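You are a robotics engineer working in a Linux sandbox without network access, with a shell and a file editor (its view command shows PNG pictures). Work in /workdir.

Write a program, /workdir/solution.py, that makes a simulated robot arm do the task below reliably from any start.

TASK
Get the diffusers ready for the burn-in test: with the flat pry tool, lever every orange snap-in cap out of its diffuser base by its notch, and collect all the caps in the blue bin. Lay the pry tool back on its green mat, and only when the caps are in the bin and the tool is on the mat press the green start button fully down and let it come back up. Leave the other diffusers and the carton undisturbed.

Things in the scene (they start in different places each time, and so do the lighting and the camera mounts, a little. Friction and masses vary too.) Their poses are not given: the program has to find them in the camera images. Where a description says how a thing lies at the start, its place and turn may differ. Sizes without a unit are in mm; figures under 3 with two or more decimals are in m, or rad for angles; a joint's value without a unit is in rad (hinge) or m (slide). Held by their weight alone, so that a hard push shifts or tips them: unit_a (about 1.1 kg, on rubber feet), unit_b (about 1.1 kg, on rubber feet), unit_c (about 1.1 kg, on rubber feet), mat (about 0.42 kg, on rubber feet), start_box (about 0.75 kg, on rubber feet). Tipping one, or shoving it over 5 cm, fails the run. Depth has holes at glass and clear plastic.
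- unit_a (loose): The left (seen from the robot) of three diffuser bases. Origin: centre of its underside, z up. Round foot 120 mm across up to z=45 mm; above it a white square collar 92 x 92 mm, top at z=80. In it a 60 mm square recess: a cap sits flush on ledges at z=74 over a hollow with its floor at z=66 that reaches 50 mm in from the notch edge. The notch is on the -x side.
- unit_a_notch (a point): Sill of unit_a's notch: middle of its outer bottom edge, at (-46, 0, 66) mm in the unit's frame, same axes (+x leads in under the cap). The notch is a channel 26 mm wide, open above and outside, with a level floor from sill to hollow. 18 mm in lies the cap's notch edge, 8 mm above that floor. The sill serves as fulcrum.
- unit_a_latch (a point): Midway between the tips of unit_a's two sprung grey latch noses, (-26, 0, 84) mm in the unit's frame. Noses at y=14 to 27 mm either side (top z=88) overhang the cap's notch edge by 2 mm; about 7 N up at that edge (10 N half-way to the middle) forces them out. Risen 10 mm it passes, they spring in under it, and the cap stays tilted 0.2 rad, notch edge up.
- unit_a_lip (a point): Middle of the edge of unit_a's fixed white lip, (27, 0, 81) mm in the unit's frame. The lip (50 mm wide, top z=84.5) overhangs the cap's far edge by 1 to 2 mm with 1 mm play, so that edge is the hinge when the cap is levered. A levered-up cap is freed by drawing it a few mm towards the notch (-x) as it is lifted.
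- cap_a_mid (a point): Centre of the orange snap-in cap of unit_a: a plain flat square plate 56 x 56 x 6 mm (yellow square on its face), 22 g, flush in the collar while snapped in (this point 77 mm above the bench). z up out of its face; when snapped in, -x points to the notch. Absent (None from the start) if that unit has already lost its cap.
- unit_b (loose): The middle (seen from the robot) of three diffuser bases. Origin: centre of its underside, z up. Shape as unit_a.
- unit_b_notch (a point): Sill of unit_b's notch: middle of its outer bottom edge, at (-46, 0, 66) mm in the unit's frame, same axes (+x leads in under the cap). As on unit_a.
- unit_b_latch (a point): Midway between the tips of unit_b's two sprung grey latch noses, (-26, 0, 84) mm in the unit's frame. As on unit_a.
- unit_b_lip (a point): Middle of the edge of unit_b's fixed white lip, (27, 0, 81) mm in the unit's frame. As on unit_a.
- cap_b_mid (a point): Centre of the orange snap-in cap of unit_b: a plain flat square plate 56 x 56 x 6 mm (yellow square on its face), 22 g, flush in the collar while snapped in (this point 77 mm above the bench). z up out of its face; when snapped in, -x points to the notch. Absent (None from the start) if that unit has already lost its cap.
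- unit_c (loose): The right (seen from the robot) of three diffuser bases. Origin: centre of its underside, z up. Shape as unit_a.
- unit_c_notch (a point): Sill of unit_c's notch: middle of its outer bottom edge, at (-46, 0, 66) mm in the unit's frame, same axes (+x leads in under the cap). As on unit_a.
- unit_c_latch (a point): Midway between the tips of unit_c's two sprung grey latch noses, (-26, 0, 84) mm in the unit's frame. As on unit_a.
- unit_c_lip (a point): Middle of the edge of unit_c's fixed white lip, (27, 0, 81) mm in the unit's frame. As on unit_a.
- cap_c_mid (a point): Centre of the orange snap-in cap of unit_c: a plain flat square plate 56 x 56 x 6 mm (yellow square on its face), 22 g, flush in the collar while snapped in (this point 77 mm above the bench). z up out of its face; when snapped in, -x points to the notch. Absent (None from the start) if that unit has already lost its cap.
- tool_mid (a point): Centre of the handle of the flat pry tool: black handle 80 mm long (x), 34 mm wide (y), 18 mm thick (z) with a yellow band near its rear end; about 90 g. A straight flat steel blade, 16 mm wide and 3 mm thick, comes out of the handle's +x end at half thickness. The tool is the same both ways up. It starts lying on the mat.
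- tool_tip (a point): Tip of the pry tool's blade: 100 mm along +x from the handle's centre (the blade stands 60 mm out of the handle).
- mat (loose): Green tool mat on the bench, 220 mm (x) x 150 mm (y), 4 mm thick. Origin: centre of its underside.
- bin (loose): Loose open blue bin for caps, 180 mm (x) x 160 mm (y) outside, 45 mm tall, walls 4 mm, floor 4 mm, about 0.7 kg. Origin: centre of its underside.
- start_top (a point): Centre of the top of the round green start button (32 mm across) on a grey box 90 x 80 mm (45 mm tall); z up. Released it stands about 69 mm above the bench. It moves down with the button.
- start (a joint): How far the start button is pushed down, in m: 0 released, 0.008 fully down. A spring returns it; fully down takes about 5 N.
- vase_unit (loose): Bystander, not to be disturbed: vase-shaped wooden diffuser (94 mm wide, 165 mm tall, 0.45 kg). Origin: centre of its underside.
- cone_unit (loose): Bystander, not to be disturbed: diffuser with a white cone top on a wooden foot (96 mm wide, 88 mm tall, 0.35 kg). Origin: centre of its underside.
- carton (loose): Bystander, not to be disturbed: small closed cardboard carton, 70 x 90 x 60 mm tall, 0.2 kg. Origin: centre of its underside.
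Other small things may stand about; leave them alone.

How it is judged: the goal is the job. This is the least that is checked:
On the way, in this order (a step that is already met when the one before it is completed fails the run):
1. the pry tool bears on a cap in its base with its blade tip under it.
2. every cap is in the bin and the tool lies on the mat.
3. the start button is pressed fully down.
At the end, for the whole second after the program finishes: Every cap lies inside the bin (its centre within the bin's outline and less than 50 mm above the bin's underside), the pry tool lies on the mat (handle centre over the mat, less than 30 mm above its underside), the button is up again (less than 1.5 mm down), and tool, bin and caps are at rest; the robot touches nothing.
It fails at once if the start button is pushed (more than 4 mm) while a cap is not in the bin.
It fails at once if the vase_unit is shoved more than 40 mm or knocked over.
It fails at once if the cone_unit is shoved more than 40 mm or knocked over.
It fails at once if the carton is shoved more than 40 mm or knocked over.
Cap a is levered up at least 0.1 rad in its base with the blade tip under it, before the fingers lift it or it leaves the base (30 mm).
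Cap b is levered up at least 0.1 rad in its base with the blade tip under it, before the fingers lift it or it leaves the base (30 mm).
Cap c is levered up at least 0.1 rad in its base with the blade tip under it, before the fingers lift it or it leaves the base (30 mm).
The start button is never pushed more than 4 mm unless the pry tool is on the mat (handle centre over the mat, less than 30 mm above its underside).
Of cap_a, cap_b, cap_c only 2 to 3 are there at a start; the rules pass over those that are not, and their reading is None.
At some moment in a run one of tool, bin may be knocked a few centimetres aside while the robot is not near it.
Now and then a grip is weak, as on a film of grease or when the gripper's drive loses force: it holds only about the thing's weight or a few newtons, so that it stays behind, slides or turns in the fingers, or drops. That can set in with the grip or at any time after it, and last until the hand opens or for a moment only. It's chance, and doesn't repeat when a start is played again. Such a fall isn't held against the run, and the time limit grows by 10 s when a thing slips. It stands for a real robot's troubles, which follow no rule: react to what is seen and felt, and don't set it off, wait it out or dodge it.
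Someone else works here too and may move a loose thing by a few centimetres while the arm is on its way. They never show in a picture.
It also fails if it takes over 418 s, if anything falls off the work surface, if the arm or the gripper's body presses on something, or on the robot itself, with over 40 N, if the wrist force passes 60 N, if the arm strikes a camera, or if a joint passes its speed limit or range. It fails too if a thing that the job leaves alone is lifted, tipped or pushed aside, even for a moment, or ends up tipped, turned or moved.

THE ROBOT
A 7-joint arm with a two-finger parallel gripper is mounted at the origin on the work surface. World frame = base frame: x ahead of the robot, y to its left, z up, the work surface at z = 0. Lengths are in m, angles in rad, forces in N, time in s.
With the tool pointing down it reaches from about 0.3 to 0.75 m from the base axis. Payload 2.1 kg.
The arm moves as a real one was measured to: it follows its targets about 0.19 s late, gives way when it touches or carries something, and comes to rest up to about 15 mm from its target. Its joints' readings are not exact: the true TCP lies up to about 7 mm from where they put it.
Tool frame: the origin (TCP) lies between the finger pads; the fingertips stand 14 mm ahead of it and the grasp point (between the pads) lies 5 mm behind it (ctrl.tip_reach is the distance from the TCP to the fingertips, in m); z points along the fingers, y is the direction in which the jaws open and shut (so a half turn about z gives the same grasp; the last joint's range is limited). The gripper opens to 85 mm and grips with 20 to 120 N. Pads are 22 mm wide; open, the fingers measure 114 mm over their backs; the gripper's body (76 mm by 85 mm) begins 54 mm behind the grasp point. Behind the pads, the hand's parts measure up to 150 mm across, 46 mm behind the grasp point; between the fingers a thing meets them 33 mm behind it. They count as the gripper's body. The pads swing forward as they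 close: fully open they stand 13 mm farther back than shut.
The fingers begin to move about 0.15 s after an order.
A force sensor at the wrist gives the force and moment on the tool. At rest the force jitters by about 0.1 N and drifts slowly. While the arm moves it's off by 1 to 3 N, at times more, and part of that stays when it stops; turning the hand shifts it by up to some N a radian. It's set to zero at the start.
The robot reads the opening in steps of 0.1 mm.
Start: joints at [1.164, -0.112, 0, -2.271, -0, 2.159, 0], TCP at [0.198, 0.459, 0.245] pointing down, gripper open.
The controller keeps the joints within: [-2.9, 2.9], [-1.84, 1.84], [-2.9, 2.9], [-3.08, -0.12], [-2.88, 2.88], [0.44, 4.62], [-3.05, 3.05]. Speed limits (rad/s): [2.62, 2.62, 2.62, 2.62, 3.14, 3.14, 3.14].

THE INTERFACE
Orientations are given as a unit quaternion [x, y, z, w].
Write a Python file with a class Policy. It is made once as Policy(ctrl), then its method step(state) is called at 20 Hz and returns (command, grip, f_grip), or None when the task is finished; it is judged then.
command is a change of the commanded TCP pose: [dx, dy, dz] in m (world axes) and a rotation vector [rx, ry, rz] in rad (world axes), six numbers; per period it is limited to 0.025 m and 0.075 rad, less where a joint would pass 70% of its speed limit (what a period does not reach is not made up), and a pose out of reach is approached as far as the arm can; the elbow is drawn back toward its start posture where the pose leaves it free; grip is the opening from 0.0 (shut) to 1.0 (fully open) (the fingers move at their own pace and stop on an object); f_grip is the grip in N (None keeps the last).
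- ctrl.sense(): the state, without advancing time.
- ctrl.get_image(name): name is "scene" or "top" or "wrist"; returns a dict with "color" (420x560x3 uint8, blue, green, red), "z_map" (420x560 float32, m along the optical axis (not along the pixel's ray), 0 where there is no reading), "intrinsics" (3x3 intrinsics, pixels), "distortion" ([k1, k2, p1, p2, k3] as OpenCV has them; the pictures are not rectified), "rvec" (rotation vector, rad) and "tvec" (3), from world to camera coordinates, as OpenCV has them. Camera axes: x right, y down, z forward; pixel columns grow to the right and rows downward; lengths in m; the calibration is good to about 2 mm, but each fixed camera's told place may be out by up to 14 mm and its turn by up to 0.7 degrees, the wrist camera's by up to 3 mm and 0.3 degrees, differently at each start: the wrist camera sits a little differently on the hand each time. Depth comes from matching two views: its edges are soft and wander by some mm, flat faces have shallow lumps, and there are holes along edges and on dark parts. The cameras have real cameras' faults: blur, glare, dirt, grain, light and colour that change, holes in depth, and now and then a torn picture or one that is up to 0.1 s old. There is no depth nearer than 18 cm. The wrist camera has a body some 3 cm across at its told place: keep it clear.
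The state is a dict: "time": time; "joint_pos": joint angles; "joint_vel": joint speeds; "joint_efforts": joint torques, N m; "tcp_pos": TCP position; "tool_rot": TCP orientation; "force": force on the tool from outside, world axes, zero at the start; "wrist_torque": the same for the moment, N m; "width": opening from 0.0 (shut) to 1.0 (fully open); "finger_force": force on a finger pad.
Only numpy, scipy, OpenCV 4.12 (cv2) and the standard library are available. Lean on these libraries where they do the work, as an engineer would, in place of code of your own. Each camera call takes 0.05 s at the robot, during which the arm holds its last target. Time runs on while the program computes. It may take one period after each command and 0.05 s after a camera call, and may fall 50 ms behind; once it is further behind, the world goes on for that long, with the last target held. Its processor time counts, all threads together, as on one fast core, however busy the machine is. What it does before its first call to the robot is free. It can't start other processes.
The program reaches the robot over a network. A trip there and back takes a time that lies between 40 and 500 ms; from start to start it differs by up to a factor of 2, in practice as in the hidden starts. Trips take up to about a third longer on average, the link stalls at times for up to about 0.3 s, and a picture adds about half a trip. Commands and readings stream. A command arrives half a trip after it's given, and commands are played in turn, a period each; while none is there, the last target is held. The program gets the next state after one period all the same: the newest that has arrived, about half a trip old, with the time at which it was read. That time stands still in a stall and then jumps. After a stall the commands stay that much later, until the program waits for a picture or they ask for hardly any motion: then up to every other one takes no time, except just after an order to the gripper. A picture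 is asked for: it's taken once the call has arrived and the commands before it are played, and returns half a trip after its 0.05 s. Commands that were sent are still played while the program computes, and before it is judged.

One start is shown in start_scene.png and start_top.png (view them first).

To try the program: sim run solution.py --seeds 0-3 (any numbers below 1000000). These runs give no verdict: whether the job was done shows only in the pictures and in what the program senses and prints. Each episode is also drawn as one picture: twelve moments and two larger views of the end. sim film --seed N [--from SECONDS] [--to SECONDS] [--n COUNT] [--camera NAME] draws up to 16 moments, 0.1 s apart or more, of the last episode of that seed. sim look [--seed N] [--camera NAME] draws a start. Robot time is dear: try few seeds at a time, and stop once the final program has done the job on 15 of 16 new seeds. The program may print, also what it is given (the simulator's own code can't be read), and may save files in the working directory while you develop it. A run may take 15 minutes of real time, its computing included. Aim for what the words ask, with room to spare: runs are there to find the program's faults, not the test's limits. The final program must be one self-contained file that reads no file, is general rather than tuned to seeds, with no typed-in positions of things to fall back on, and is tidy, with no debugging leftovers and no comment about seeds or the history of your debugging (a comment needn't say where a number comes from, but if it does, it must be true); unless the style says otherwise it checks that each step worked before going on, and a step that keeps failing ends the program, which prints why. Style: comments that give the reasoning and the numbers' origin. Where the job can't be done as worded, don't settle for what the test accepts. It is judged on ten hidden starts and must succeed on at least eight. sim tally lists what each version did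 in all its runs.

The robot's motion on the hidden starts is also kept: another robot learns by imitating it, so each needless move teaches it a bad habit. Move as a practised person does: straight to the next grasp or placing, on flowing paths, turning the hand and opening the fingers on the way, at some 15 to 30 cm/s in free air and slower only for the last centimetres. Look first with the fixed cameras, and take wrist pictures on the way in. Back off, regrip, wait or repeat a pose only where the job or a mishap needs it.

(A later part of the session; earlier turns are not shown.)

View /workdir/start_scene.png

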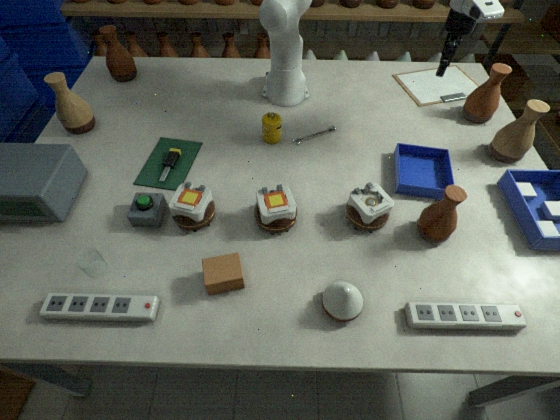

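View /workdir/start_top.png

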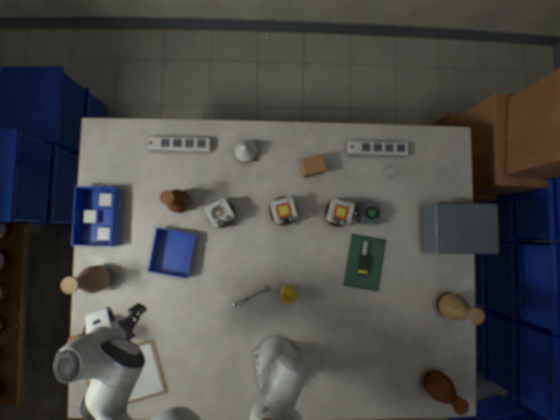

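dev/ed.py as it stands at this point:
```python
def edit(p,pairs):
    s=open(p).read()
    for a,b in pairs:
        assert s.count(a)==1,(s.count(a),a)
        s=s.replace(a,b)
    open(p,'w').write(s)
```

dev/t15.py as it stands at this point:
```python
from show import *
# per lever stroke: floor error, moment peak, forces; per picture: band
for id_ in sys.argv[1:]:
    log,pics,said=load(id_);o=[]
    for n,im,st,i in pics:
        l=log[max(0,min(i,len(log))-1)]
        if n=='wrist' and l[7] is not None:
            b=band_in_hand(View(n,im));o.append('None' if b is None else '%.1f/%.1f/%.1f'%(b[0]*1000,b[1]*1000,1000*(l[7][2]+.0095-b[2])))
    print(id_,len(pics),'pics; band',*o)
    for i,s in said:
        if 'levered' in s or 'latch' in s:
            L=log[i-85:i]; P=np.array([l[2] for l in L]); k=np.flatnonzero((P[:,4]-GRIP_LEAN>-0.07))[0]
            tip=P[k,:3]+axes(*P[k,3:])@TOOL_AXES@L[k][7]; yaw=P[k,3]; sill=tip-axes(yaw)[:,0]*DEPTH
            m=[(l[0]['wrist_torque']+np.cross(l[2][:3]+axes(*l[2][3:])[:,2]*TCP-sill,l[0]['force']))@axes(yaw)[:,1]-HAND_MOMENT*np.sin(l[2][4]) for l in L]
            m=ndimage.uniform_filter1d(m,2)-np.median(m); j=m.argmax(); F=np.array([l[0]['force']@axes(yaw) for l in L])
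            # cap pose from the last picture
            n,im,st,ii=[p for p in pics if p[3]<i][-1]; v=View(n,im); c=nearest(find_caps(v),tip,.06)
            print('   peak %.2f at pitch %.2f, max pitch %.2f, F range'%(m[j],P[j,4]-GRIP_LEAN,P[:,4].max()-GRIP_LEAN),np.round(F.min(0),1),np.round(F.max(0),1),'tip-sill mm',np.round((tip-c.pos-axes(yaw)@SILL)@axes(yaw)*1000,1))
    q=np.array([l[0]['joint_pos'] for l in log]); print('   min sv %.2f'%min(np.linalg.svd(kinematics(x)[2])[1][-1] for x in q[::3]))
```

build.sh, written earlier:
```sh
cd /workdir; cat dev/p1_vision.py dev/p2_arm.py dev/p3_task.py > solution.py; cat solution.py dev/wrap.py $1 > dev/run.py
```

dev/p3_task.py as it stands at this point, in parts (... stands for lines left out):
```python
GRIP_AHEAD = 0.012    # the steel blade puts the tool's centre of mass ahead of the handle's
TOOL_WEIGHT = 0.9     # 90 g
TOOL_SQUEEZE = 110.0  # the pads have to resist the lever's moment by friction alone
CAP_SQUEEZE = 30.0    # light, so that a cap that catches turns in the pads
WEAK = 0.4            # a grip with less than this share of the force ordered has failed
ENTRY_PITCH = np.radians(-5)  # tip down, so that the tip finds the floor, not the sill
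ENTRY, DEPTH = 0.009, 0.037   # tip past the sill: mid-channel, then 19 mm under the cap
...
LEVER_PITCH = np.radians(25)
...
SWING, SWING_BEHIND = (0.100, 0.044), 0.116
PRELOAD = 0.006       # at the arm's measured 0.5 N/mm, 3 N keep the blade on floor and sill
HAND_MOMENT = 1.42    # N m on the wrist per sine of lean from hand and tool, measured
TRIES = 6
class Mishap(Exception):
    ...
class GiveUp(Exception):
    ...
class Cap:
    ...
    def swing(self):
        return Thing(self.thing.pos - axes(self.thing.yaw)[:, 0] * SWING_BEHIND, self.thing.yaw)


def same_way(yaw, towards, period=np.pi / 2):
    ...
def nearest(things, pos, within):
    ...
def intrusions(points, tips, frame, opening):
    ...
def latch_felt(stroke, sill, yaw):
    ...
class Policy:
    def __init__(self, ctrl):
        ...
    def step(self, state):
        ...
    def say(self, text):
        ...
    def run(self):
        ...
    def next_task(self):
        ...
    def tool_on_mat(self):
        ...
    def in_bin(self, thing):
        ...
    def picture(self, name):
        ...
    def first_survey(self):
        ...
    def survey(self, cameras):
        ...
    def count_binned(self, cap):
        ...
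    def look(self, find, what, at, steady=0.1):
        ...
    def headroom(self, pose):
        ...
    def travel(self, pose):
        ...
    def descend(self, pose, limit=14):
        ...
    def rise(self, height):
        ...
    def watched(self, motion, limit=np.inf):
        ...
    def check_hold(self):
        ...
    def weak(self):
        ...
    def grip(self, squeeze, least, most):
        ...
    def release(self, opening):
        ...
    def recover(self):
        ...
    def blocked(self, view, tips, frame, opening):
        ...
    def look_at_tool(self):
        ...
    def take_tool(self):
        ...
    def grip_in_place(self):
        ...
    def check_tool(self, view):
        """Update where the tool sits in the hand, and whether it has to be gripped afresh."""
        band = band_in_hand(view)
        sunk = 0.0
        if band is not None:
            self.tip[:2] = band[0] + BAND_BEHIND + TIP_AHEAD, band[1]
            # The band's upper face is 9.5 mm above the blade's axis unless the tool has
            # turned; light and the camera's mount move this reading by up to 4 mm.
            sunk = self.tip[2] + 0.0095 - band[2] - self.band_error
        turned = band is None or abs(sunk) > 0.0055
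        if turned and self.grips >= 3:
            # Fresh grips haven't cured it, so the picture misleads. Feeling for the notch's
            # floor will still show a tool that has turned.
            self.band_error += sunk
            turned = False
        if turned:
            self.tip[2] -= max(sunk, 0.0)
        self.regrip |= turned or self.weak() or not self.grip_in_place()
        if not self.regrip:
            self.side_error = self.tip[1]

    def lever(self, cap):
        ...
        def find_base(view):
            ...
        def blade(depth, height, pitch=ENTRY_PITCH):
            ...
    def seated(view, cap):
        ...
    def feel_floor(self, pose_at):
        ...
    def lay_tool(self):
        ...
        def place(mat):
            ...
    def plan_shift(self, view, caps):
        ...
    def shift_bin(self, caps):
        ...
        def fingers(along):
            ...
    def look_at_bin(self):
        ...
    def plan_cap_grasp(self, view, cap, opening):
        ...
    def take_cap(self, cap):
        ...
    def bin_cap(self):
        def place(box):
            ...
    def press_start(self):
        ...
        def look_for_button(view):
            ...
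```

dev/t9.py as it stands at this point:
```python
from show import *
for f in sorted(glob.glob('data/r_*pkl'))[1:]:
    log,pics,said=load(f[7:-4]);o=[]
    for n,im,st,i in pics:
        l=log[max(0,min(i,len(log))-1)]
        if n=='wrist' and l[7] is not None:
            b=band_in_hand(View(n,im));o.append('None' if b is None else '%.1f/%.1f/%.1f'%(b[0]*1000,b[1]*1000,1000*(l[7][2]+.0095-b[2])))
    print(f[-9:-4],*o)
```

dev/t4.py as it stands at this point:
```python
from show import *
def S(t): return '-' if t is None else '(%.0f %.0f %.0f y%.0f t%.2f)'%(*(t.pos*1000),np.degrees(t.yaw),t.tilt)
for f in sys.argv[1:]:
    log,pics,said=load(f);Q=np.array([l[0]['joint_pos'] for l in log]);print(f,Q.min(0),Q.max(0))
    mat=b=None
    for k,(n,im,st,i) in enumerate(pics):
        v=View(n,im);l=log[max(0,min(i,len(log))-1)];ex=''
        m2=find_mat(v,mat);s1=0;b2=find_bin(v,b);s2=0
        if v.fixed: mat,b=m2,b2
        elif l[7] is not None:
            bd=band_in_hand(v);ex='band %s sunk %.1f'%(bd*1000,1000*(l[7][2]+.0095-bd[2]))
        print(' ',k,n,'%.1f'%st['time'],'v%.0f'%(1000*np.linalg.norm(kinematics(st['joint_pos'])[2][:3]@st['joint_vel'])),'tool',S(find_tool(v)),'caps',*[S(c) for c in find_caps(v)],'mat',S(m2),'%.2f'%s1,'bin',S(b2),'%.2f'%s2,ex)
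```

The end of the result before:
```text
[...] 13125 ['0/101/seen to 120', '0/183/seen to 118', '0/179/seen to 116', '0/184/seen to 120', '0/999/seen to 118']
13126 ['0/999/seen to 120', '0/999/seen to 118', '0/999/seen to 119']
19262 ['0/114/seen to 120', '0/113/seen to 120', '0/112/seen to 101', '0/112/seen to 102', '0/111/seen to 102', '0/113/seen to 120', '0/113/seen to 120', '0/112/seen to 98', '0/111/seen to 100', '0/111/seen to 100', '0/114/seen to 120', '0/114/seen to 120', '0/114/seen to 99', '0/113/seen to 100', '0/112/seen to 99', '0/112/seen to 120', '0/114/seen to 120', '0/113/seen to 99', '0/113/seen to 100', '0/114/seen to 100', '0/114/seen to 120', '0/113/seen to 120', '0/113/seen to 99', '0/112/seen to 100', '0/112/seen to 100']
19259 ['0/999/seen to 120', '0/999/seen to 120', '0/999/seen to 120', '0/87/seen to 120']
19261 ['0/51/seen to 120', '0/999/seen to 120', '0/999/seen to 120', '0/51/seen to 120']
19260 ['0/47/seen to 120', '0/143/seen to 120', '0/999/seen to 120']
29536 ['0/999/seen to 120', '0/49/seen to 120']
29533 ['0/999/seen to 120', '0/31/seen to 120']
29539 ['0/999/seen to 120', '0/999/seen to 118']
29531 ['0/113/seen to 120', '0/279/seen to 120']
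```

```bash
cd /workdir && python3 - <<'E'
import sys; sys.path.insert(0,'dev')
from ed import edit
edit('dev/p3_task.py',[
('''        return Thing(self.thing.pos - axes(self.thing.yaw)[:, 0] * SWING_BEHIND, self.thing.yaw)
''','''        """The middle and heading of the SWING patch. The notches face the robot."""
        yaw = same_way(self.thing.yaw, azimuth(self.thing.pos))
        return Thing(self.thing.pos - axes(yaw)[:, 0] * SWING_BEHIND, yaw)
''')])
E
printf '\nSWING=(0.100,0.19)\n' > dev/wide.py; sh dev/build.sh dev/wide.py; cp dev/run.py dev/run_wide.py; sh dev/build.sh; sim run dev/run.py --seeds 105,100; sim run dev/run_wide.py --seeds 23,25
```

```text
seed 105: ran (72.68 s, 0.31 s of it while the program computed)
  peaks (forces smoothed over 0.04 s; joint_speed as a share of its limit): {'wrist_N': 13.01, 'joint_speed': 0.36}; upsets: ['bin was moved 29 mm at 8.4 s', 'tool knocked at 28.2 s']
  printed:
      0.8 s: 2 caps to do
      5.5 s: the tool is in hand
      9.3 s: the bin is in the handle's way
     18.2 s: a cap is levered up
     21.4 s: the tool is on the mat
     28.3 s: the bin is dragged 70 mm aside
     34.4 s: the tool is in hand
     44.1 s: a cap is levered up
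     48.9 s: the tool is on the mat
     57.7 s: cap 1 is in the bin
     65.4 s: cap 2 is in the bin
     71.2 s: done: the button took 12 N at 8 mm and is up again
    /workdir/data/r_226035_17672.pkl
seed 100: ran (97.45 s, 0.33 s of it while the program computed)
  peaks (forces smoothed over 0.04 s; joint_speed as a share of its limit): {'wrist_N': 15.81, 'joint_speed': 0.32}; upsets: ['bin knocked at 7.9 s']
  printed:
      0.3 s: 3 caps to do
      4.8 s: the tool is in hand
     14.7 s: a cap is levered up
     22.4 s: a cap is levered up
     24.1 s: the tool has shifted or is held weakly, and is gripped afresh
     28.2 s: the tool is on the mat
     31.9 s: the tool is in hand
     34.5 s: the tool has shifted or is held weakly, and is gripped afresh
     38.6 s: the tool is on the mat
     42.4 s: the grip has gone weak, so the tool is set back
     47.4 s: the tool is in hand
     55.8 s: a cap is levered up
     59.4 s: the tool is on the mat
     68.8 s: cap 1 is in the bin
     77.8 s: cap 2 is in the bin
     87.7 s: cap 3 is in the bin
     95.9 s: done: the button took 15 N at 9 mm and is up again
    /workdir/data/r_226081_17674.pkl
seed 100 drawn, picture: /workdir/pics/film_51_100.png
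seed 105 drawn, picture: /workdir/pics/film_51_105.png
2 run
seed 23: ran (88.93 s, 0.38 s of it while the program computed)
  peaks (forces smoothed over 0.04 s; joint_speed as a share of its limit): {'wrist_N': 13.27, 'joint_speed': 0.32}; upsets: ['bin was moved 27 mm at 7.2 s', 'bin knocked at 35.3 s']
  printed:
      0.4 s: 3 caps to do
      4.7 s: the tool is in hand
      8.3 s: the bin is in the handle's way
     15.9 s: a cap is levered up
     23.8 s: a cap is levered up
     27.1 s: the tool is on the mat
     33.9 s: the bin is dragged 50 mm aside
     39.7 s: the tool is in hand
     49.4 s: a cap is levered up
     54.0 s: the tool is on the mat
     62.9 s: cap 1 is in the bin
     71.7 s: cap 2 is in the bin
     81.4 s: cap 3 is in the bin
     87.4 s: done: the button took 13 N at 10 mm and is up again
    /workdir/data/r_226210_21012.pkl
seed 25: ran (74.99 s, 0.33 s of it while the program computed)
  peaks (forces smoothed over 0.04 s; joint_speed as a share of its limit): {'wrist_N': 13.52, 'joint_speed': 0.32}
  printed:
      0.9 s: 2 caps to do
      7.4 s: the tool is in hand
     15.7 s: a cap is levered up
     17.5 s: the bin is in the handle's way
     21.8 s: the tool is on the mat
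     29.0 s: the bin is dragged 80 mm aside
     34.9 s: the tool is in hand
     44.0 s: a cap is levered up
     48.7 s: the tool is on the mat
     57.9 s: cap 1 is in the bin
     67.1 s: cap 2 is in the bin
     73.5 s: done: the button took 13 N at 9 mm and is up again
    /workdir/data/r_226186_21013.pkl
seed 23 drawn, picture: /workdir/pics/film_53_23.png
seed 25 drawn, picture: /workdir/pics/film_53_25.png
2 run
```

```bash
cd /workdir && python3 dev/t15.py 17674; python3 dev/show.py 17674 18 50
```

View /workdir/pics/b.png

View /workdir/pics/film_51_105.png

```text
17674 22 pics; band -40.1/0.0/1.0 -40.2/-0.1/2.6 None -40.2/0.1/0.2 -37.0/-0.4/-34.3 -40.3/-0.2/1.0 None -40.9/0.1/6.4
   peak 0.50 at pitch 0.23, max pitch 0.43, F range [-2.2 -0.7 -1. ] [0.9 1.1 5.1] tip-sill mm [36.   0.9 -0.1]
   peak 0.58 at pitch 0.24, max pitch 0.43, F range [-2.6 -0.6 -1.5] [0.9 1.2 5.3] tip-sill mm [36.1 -0.5  0.2]
   peak 0.62 at pitch 0.24, max pitch 0.44, F range [-2.8 -0.5 -0.8] [0.1 1.3 6.1] tip-sill mm [36.2  1.6  4.8]
   min sv 0.16
```

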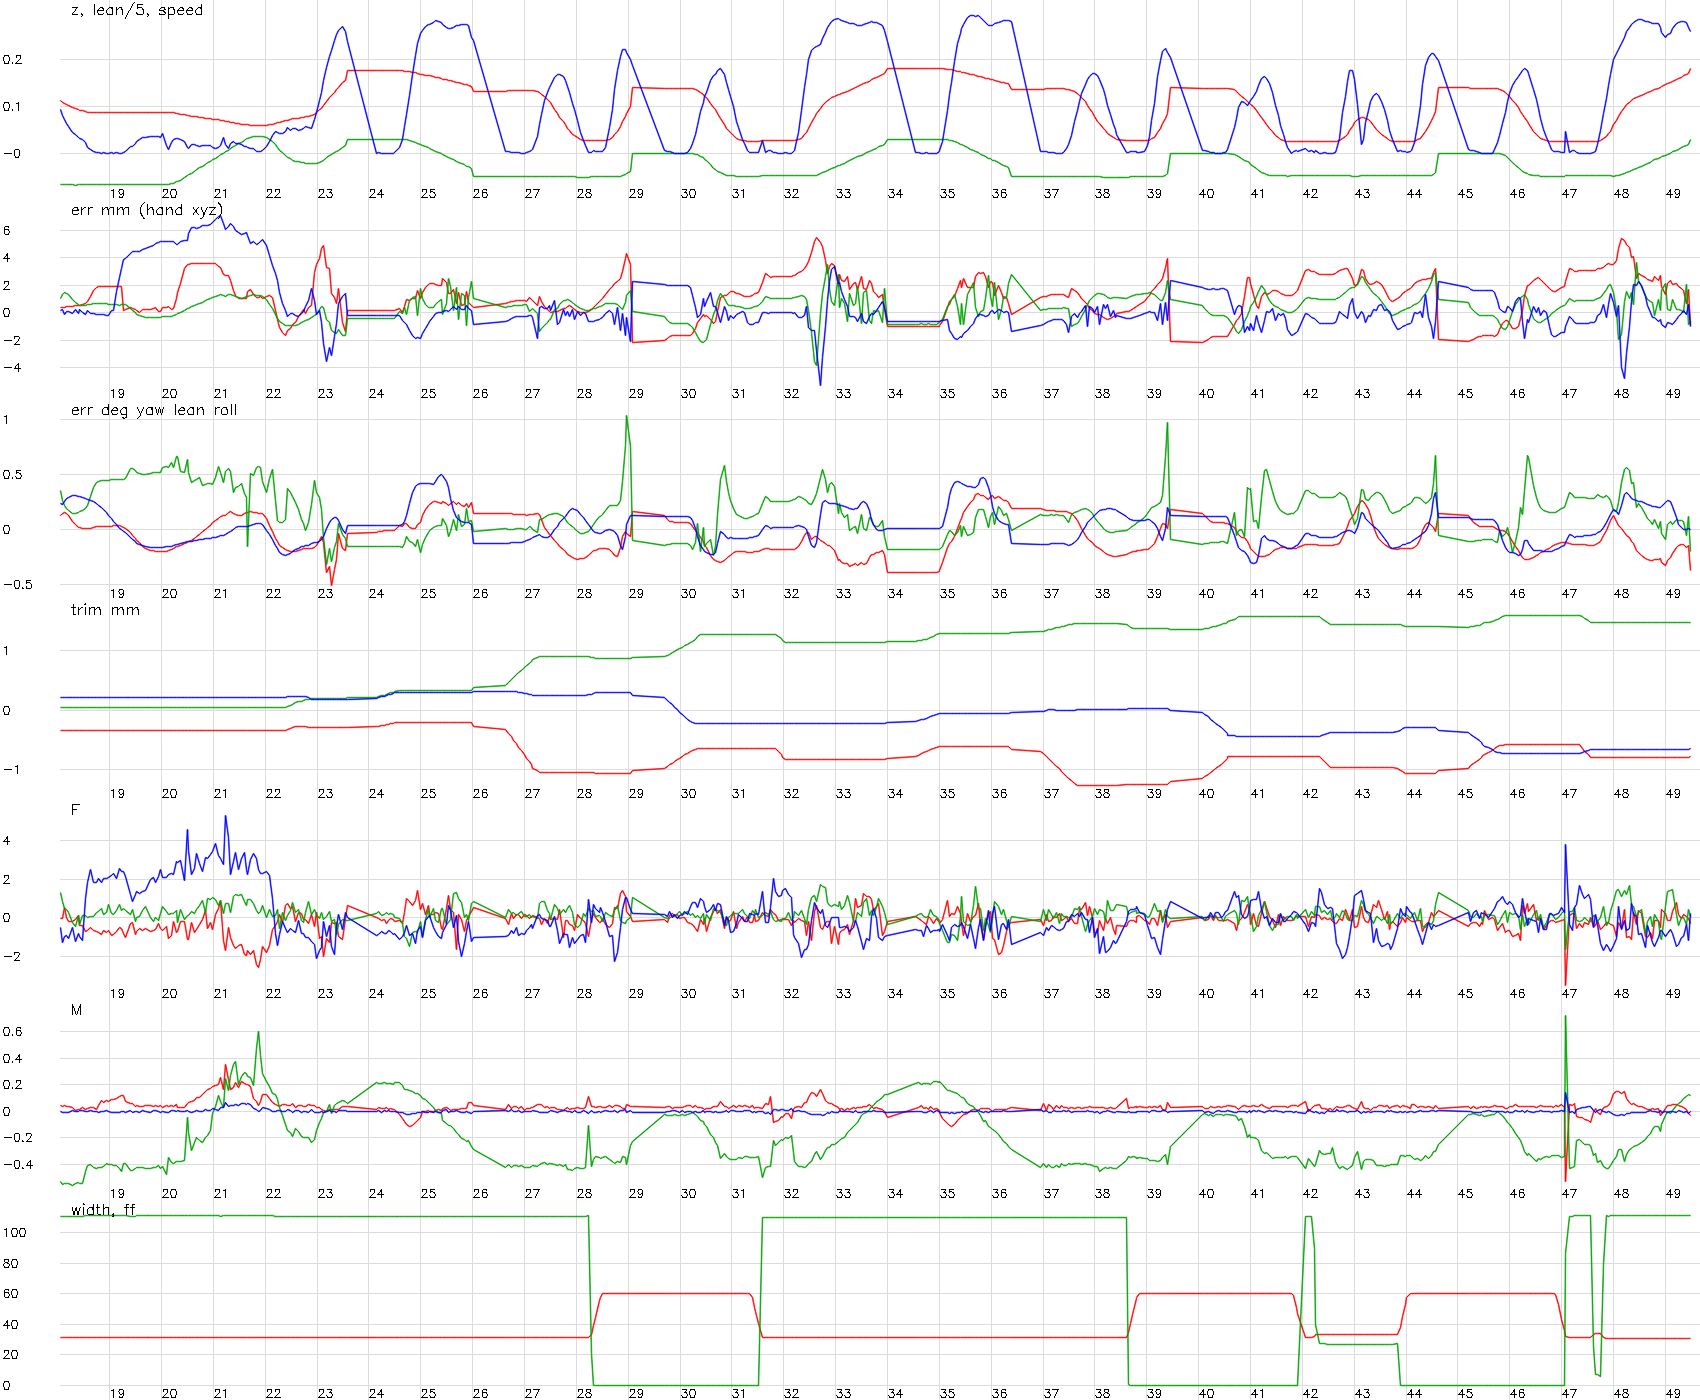

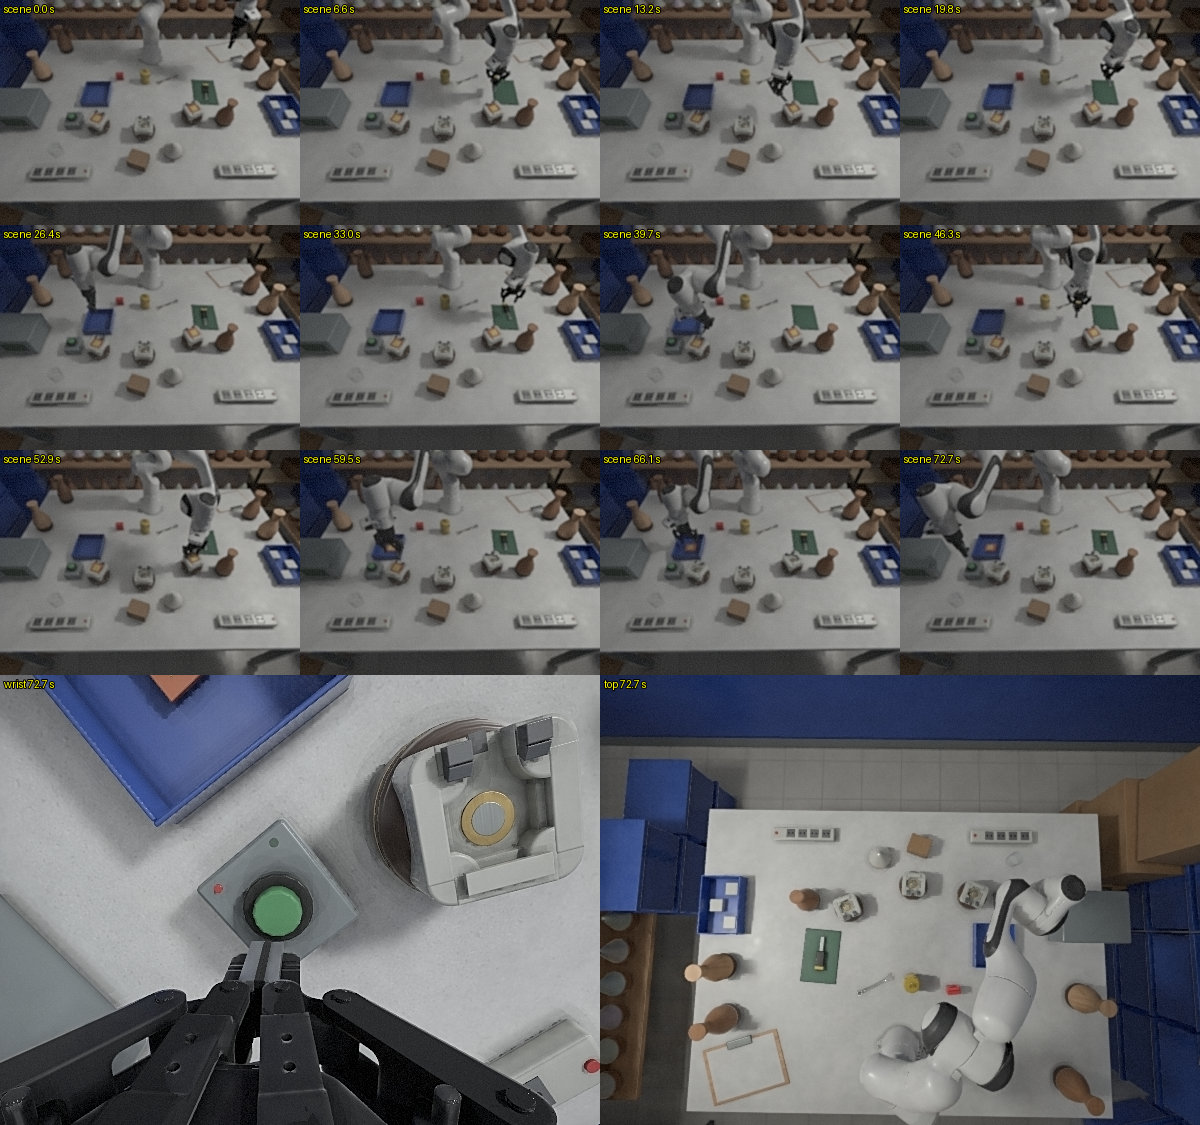

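View /workdir/pics/a.png

```bash
cd /workdir && sed -n '/^def band_in_hand/,/^def fit_rectangle/p' solution.py; for i in 17672 21012 21013; do python3 dev/t4.py $i | grep -v 'bin - ' | sed 's/tool.*bin/bin/' | cut -c1-60; done
```

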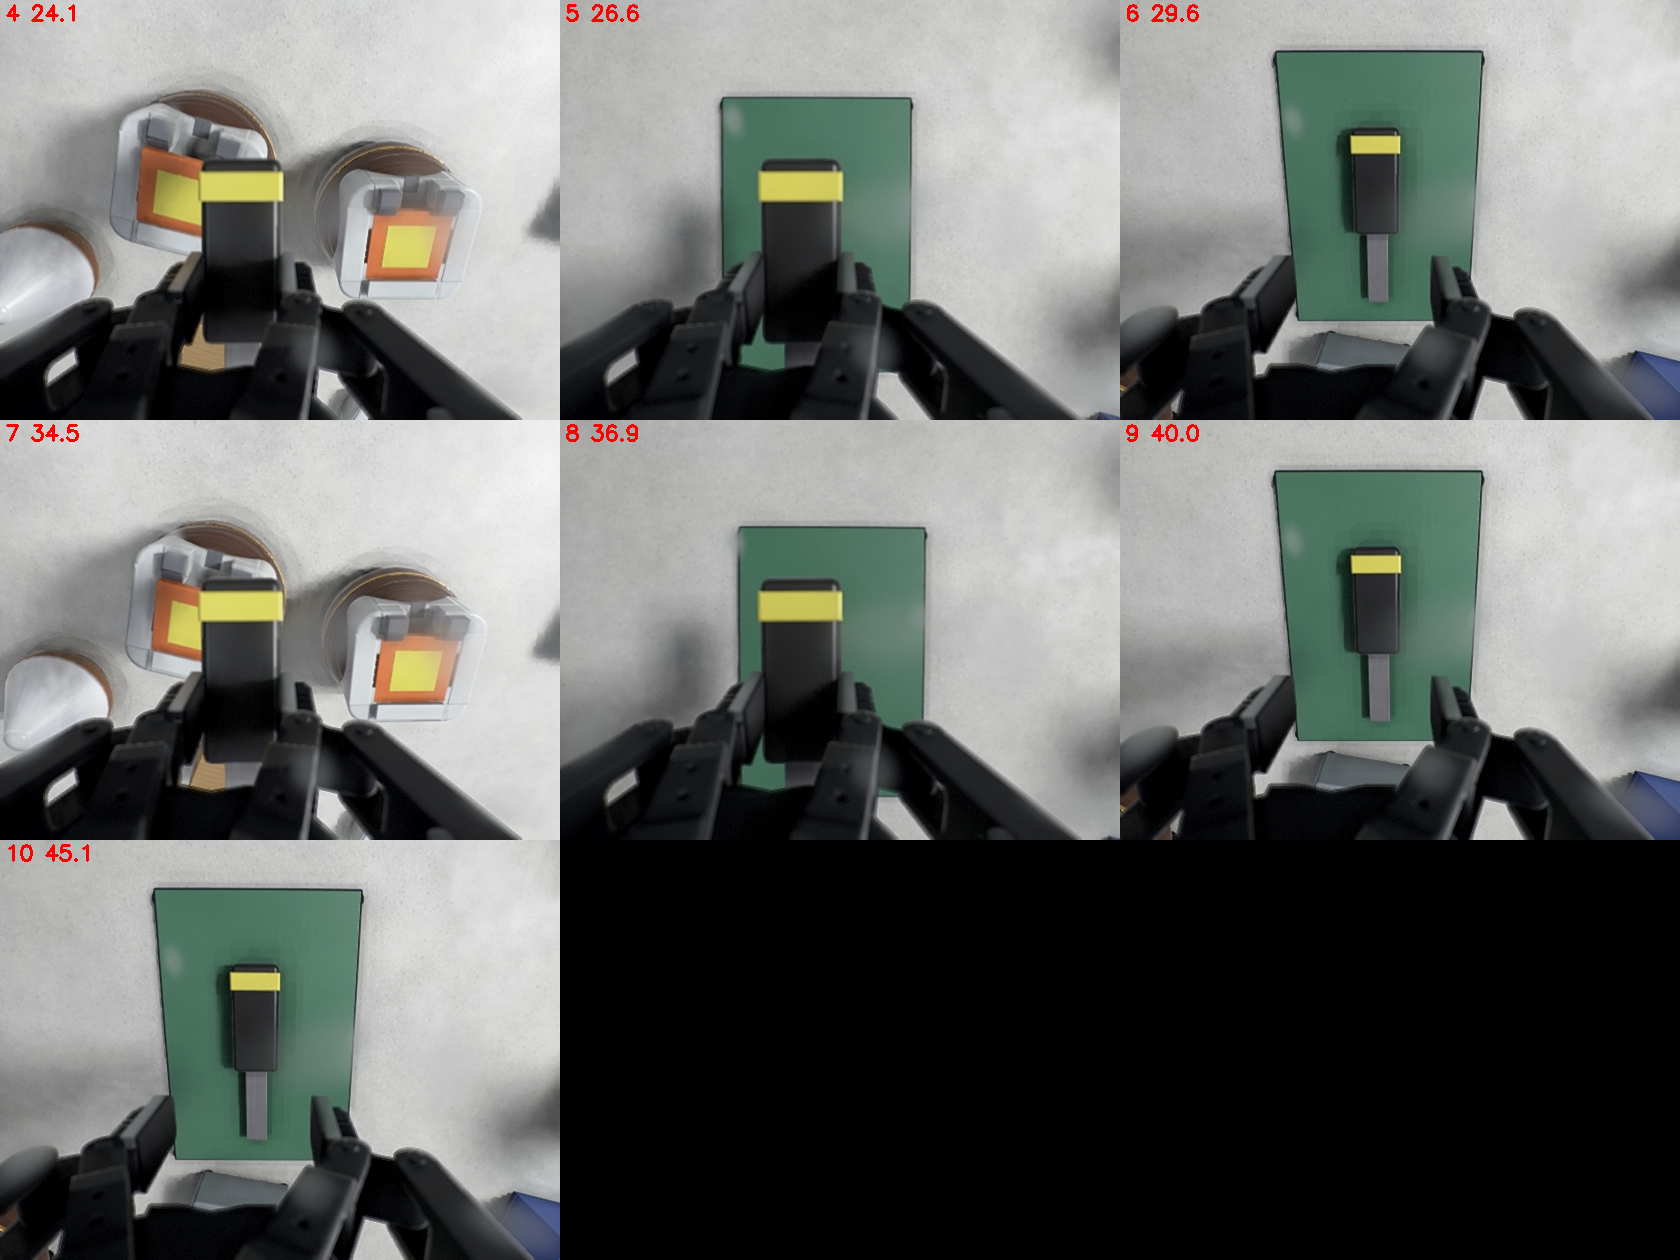

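```text
def band_in_hand(view):
    """Where the held tool's band is, from the TCP along the tool's axes, or None.

    It is too near for depth, so its known width gives the distance.
    """
    hand_axes = view.R.T @ CAMERA_AXES.T
    tcp, frame = view.eye - hand_axes @ CAMERA_AT, hand_axes @ TOOL_AXES
    guess = tcp + frame @ [-0.038, 0.0, 0.0]
    x, y, sample = view.flatten(guess, frame, 0.036, 0.0003)
    blue, green, red = cv2.split(view.colour)
    level = sample(np.minimum(green, red) - blue)
    yellow = (sample((view.hue > 37) & (view.hue < 75)) > 0.5) & (level > 0.1)
    # Opening with a 7 mm square drops a base's brass rim that may touch it in the picture.
    yellow = cv2.morphologyEx(yellow.astype(np.uint8), cv2.MORPH_OPEN, np.ones((23, 23)))
    band = main_patch(yellow, np.abs(y) < 0.010)
    if band is None:
        return None
    middle = x[band].mean()
    # The sides are taken where the colour changes fastest, which shading doesn't shift.
    across = np.median(level[:, np.abs(x[0] - middle) < 0.004], axis=1)
    slope = ndimage.gaussian_filter1d(across, 2, order=1)
    sides = []
    for sign, extreme in ((1, y[band].min()), (-1, y[band].max())):
        steep = np.maximum(sign * slope * (np.abs(y[:, 0] - extreme) < 0.003), 0) ** 2 + 1e-12
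        sides.append(np.average(y[:, 0], weights=steep))
    scale = BAND_WIDE / max(sides[1] - sides[0], 1e-3)
    if not 0.75 < scale < 1.25:
        return None
    seen = guess + frame[:, :2] @ [middle, np.mean(sides)]
    return (view.eye + (seen - view.eye) * scale - tcp) @ frame


def fit_rectangle(view, inside, size, z, guess):
17672 [-0.7197 -0.2563 -0.4055 -2.771  -0.0548  1.9507 -0.88
  0 scene 0.3 v0 bin (372 -346 4 y0 t0.00) 0.00 
  1 top 0.8 v0 bin (380 -326 4 y0 t0.00) 0.00 
  3 wrist 9.3 v8 bin (400 -318 8 y0 t0.00) 0.00 band [-41.10
  6 top 22.3 v30 bin (404 -310 4 y0 t0.00) 0.00 
  7 wrist 25.6 v34 bin (404 -318 8 y0 t0.00) 0.00 
  9 wrist 38.2 v7 bin (400 -378 9 y0 t0.00) 0.00 band [-41.0
  12 wrist 56.3 v15 bin (396 -378 8 y0 t0.00) 0.00 
  13 wrist 59.8 v4 bin (408 -386 10 y87 t0.00) 0.00 
  14 wrist 63.9 v18 bin (396 -378 8 y0 t0.00) 0.00 
  15 scene 67.3 v24 bin (392 -386 4 y0 t0.00) 0.00 
  16 wrist 67.7 v1 bin (400 -382 9 y0 t0.00) 0.00 
  17 wrist 71.2 v28 bin (400 -382 9 y0 t0.00) 0.00 
21012 [-0.7524 -0.2453 -0.3997 -2.7854 -0.1191  1.9352 -0.99
  0 scene 0.3 v0 bin (366 -341 4 y3 t0.00) 0.00 
  2 wrist 8.3 v14 bin (401 -327 10 y3 t0.00) 0.00 band [-40.
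  3 wrist 9.9 v2 bin (401 -327 10 y3 t0.00) 0.00 band [-39.9
  6 top 28.0 v38 bin (394 -335 4 y3 t0.00) 0.00 
  7 wrist 31.4 v24 bin (397 -327 9 y3 t0.00) 0.00 
  12 wrist 61.3 v20 bin (306 -391 10 y0 t0.00) 0.00 
  14 wrist 70.2 v4 bin (309 -392 10 y3 t0.00) 0.00 
  16 wrist 79.9 v4 bin (309 -392 10 y3 t0.00) 0.00 
  17 scene 83.6 v9 bin (296 -381 4 y3 t0.00) 0.00 
21013 [-0.5891 -0.4244 -0.6056 -2.7884 -0.2169  1.9994 -0.73
  0 scene 0.4 v0 bin (403 324 4 y171 t0.00) 0.00 
  1 top 0.9 v0 bin (399 324 4 y174 t0.00) 0.00 
  6 top 22.8 v26 bin (399 324 4 y174 t0.00) 0.00 
  7 wrist 26.2 v19 bin (406 319 8 y174 t0.00) 0.00 
  12 wrist 56.4 v10 bin (331 331 8 y174 t0.00) 0.00 
  14 wrist 65.7 v5 bin (331 331 8 y174 t0.00) 0.00 
  15 scene 69.6 v4 bin (327 331 4 y171 t0.00) 0.00
```

```bash
cd /workdir && python3 - <<'E'
import sys; sys.path.insert(0,'dev')
from ed import edit
edit('dev/p1_vision.py',[
('''def band_in_hand(view):
    """Where the held tool's band is, from the TCP along the tool's axes, or None.

    It is too near for depth, so its known width gives the distance.
''','''def band_in_hand(view, height):
    """Where the held tool's band is, from the TCP along the tool's axes, or None.

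    It is too near for depth, so its known width gives the distance. If only one of its sides
    can be made out, it is taken to be at the height given.
'''),
("guess = tcp + frame @ [-0.038, 0.0, 0.0]","guess = tcp + frame @ [-0.038, 0.0, height]"),
('''    yellow = cv2.morphologyEx(yellow.astype(np.uint8), cv2.MORPH_OPEN, np.ones((23, 23)))
    band = main_patch(yellow, np.abs(y) < 0.010)
    if band is None:
        return None
    middle = x[band].mean()
''','''    broad = cv2.morphologyEx(yellow.astype(np.uint8), cv2.MORPH_OPEN, np.ones((23, 23)))
    band = main_patch(broad, np.abs(y) < 0.010)
    if band is None:
        return None
    middle = x[band & (np.abs(y) < 0.010)].mean()
'''),
('''    scale = BAND_WIDE / max(sides[1] - sides[0], 1e-3)
''','''    # The band is 12 mm long; yellow beside the handle beyond that is a cap's square behind it.
    beside = (np.abs(np.abs(x - middle) - 0.0095) < 0.0015) & (np.abs(np.abs(y) - 0.019) < 0.003)
    if yellow[beside & (y < 0)].mean() > 0.1:
        sides[0] = sides[1] - BAND_WIDE
    elif yellow[beside & (y > 0)].mean() > 0.1:
        sides[1] = sides[0] + BAND_WIDE
    scale = BAND_WIDE / max(sides[1] - sides[0], 1e-3)
'''),
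])
edit('dev/p3_task.py',[
('''        band = band_in_hand(view)
        sunk = 0.0
        if band is not None:
            self.tip[:2] = band[0] + BAND_BEHIND + TIP_AHEAD, band[1]
            # The band's upper face is 9.5 mm above the blade's axis unless the tool has
            # turned; light and the camera's mount move this reading by up to 4 mm.
            sunk = self.tip[2] + 0.0095 - band[2] - self.band_error
''','''        # The band's upper face is 9.5 mm above the blade's axis unless the tool has turned;
        # light and the camera's mount move this reading by up to 4 mm.
        height, sunk = self.tip[2] + 0.0095 - self.band_error, 0.0
        band = band_in_hand(view, height)
        if band is not None:
            self.tip[:2] = band[0] + BAND_BEHIND + TIP_AHEAD, band[1]
            sunk = height - band[2]
'''),
])
E
sed -i 's/band_in_hand(View(n,im))/band_in_hand(View(n,im),l[7][2]+.0095)/' dev/t9.py dev/t15.py; sed -i 's/band_in_hand(v)/band_in_hand(v,0.001)/' dev/t4.py dev/t18.py; sh dev/build.sh; python3 dev/t9.py | tail -21
```

```text
29787 -38.4/1.2/-11.0 -38.4/1.3/-9.2 -30.4/-0.2/-20.8 -30.8/0.1/-24.1 -37.7/1.2/-9.6 -37.8/1.0/-11.8 -37.8/1.4/-9.3 -37.9/1.2/-11.1
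_6897 -39.1/-0.3/-8.5 -38.8/-0.0/-8.7 -38.9/0.1/-11.4
_6892 -35.9/1.8/-9.7 -35.9/1.8/-10.6 -35.9/2.0/-10.9 -36.1/2.5/-10.5
_6893 -36.2/-2.0/-8.7 -36.2/-2.2/-9.3 -36.2/-3.0/-6.5 -36.2/-1.9/-11.6
_6894 -38.9/0.2/-10.1 -39.2/-0.0/-7.1 -39.1/-0.0/-7.1 -39.0/0.1/-7.2 -39.0/-0.2/-7.1 -39.1/-0.2/-7.0 -39.0/-0.3/-7.0 -39.1/-0.1/-9.4
13128 -41.5/0.4/-3.0 -41.3/0.5/-2.2 -41.4/0.5/-4.2
13130 -41.8/-0.9/3.0 -41.7/-0.7/2.0 -41.6/-0.7/1.2 -41.7/-0.7/0.1
13125 -42.1/0.2/0.1 -42.2/0.1/1.6 -42.1/0.1/1.5 -42.1/0.2/1.7 -42.0/-0.2/0.8 -41.9/-0.1/0.2
13126 -41.1/1.1/-2.1 -41.2/1.1/-0.2 -41.2/1.1/-0.9 -41.2/1.1/-1.9
19262 -40.7/-3.6/3.4 -40.7/-3.6/3.3 -40.5/-3.5/3.4 -40.5/-3.3/2.6 -40.5/-3.7/3.9 -40.7/-3.7/3.4 -40.7/-3.6/3.1 -40.5/-3.5/3.4 -40.5/-3.6/3.6 -40.5/-3.6/3.5 -40.7/-3.6/3.3 -40.7/-3.7/3.4 -40.5/-3.3/2.6 -40.5/-3.6/3.4 -40.5/-3.5/3.0 -40.7/-3.6/3.3 -40.7/-3.6/3.3 -40.5/-3.2/2.0 -40.5/-3.3/2.5 -40.5/-3.3/2.6 -40.7/-3.7/3.7 -40.7/-3.7/3.5 -40.5/-3.6/3.6 -40.5/-3.4/2.9 -40.5/-3.4/2.9
19259 -40.5/0.6/-1.1 -40.5/0.6/-0.5 -37.3/0.3/0.4 -40.4/0.6/0.6 -40.5/0.5/1.8 -40.3/0.9/-3.2
19261 -40.2/0.2/-0.5 -37.2/0.1/-12.9 -37.2/0.1/-15.5 -40.7/0.7/-0.5 -40.7/0.6/-2.9 -40.9/0.4/-1.1 -40.8/0.6/-3.7
19260 -40.1/-0.2/1.2 -2.1/-2.0/22.2 -40.4/0.6/-0.4 -40.4/0.6/-0.1 -40.6/0.1/0.5
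29536 -39.2/-0.1/-1.5 -39.2/-0.2/-0.8 -39.2/-0.1/-2.2
29533 -38.8/-1.1/-2.4 -38.9/-1.2/-0.1 -38.8/-0.9/-2.0
29539 -40.5/1.8/0.8 -40.4/2.0/0.2 -40.5/1.9/-1.3
29531 -41.0/-3.6/4.2 -40.9/-3.5/3.6 -40.7/-1.9/-4.2 -41.1/-2.9/-2.5
17672 -41.1/1.8/4.4 -40.9/2.7/1.9 -40.7/2.6/-1.6 -41.0/2.5/1.1 -40.8/2.8/-2.2
17674 -40.1/0.0/1.0 -40.2/-0.1/2.6 -40.1/0.0/-0.0 -40.2/0.1/0.2 -40.2/-0.2/0.0 -40.3/-0.2/1.0 -40.7/0.0/0.0 -41.0/0.1/6.4
21013 -39.2/-1.5/5.4 -39.2/-1.7/6.9 -39.1/-1.4/-2.1 -38.4/-1.6/0.9 -38.2/-1.0/-2.6
21012 -40.0/-0.1/1.0 -40.0/1.0/-1.2 -39.9/0.9/-0.7 -40.0/0.9/-2.2 -40.0/-0.1/0.1 -40.0/0.6/-2.2
```

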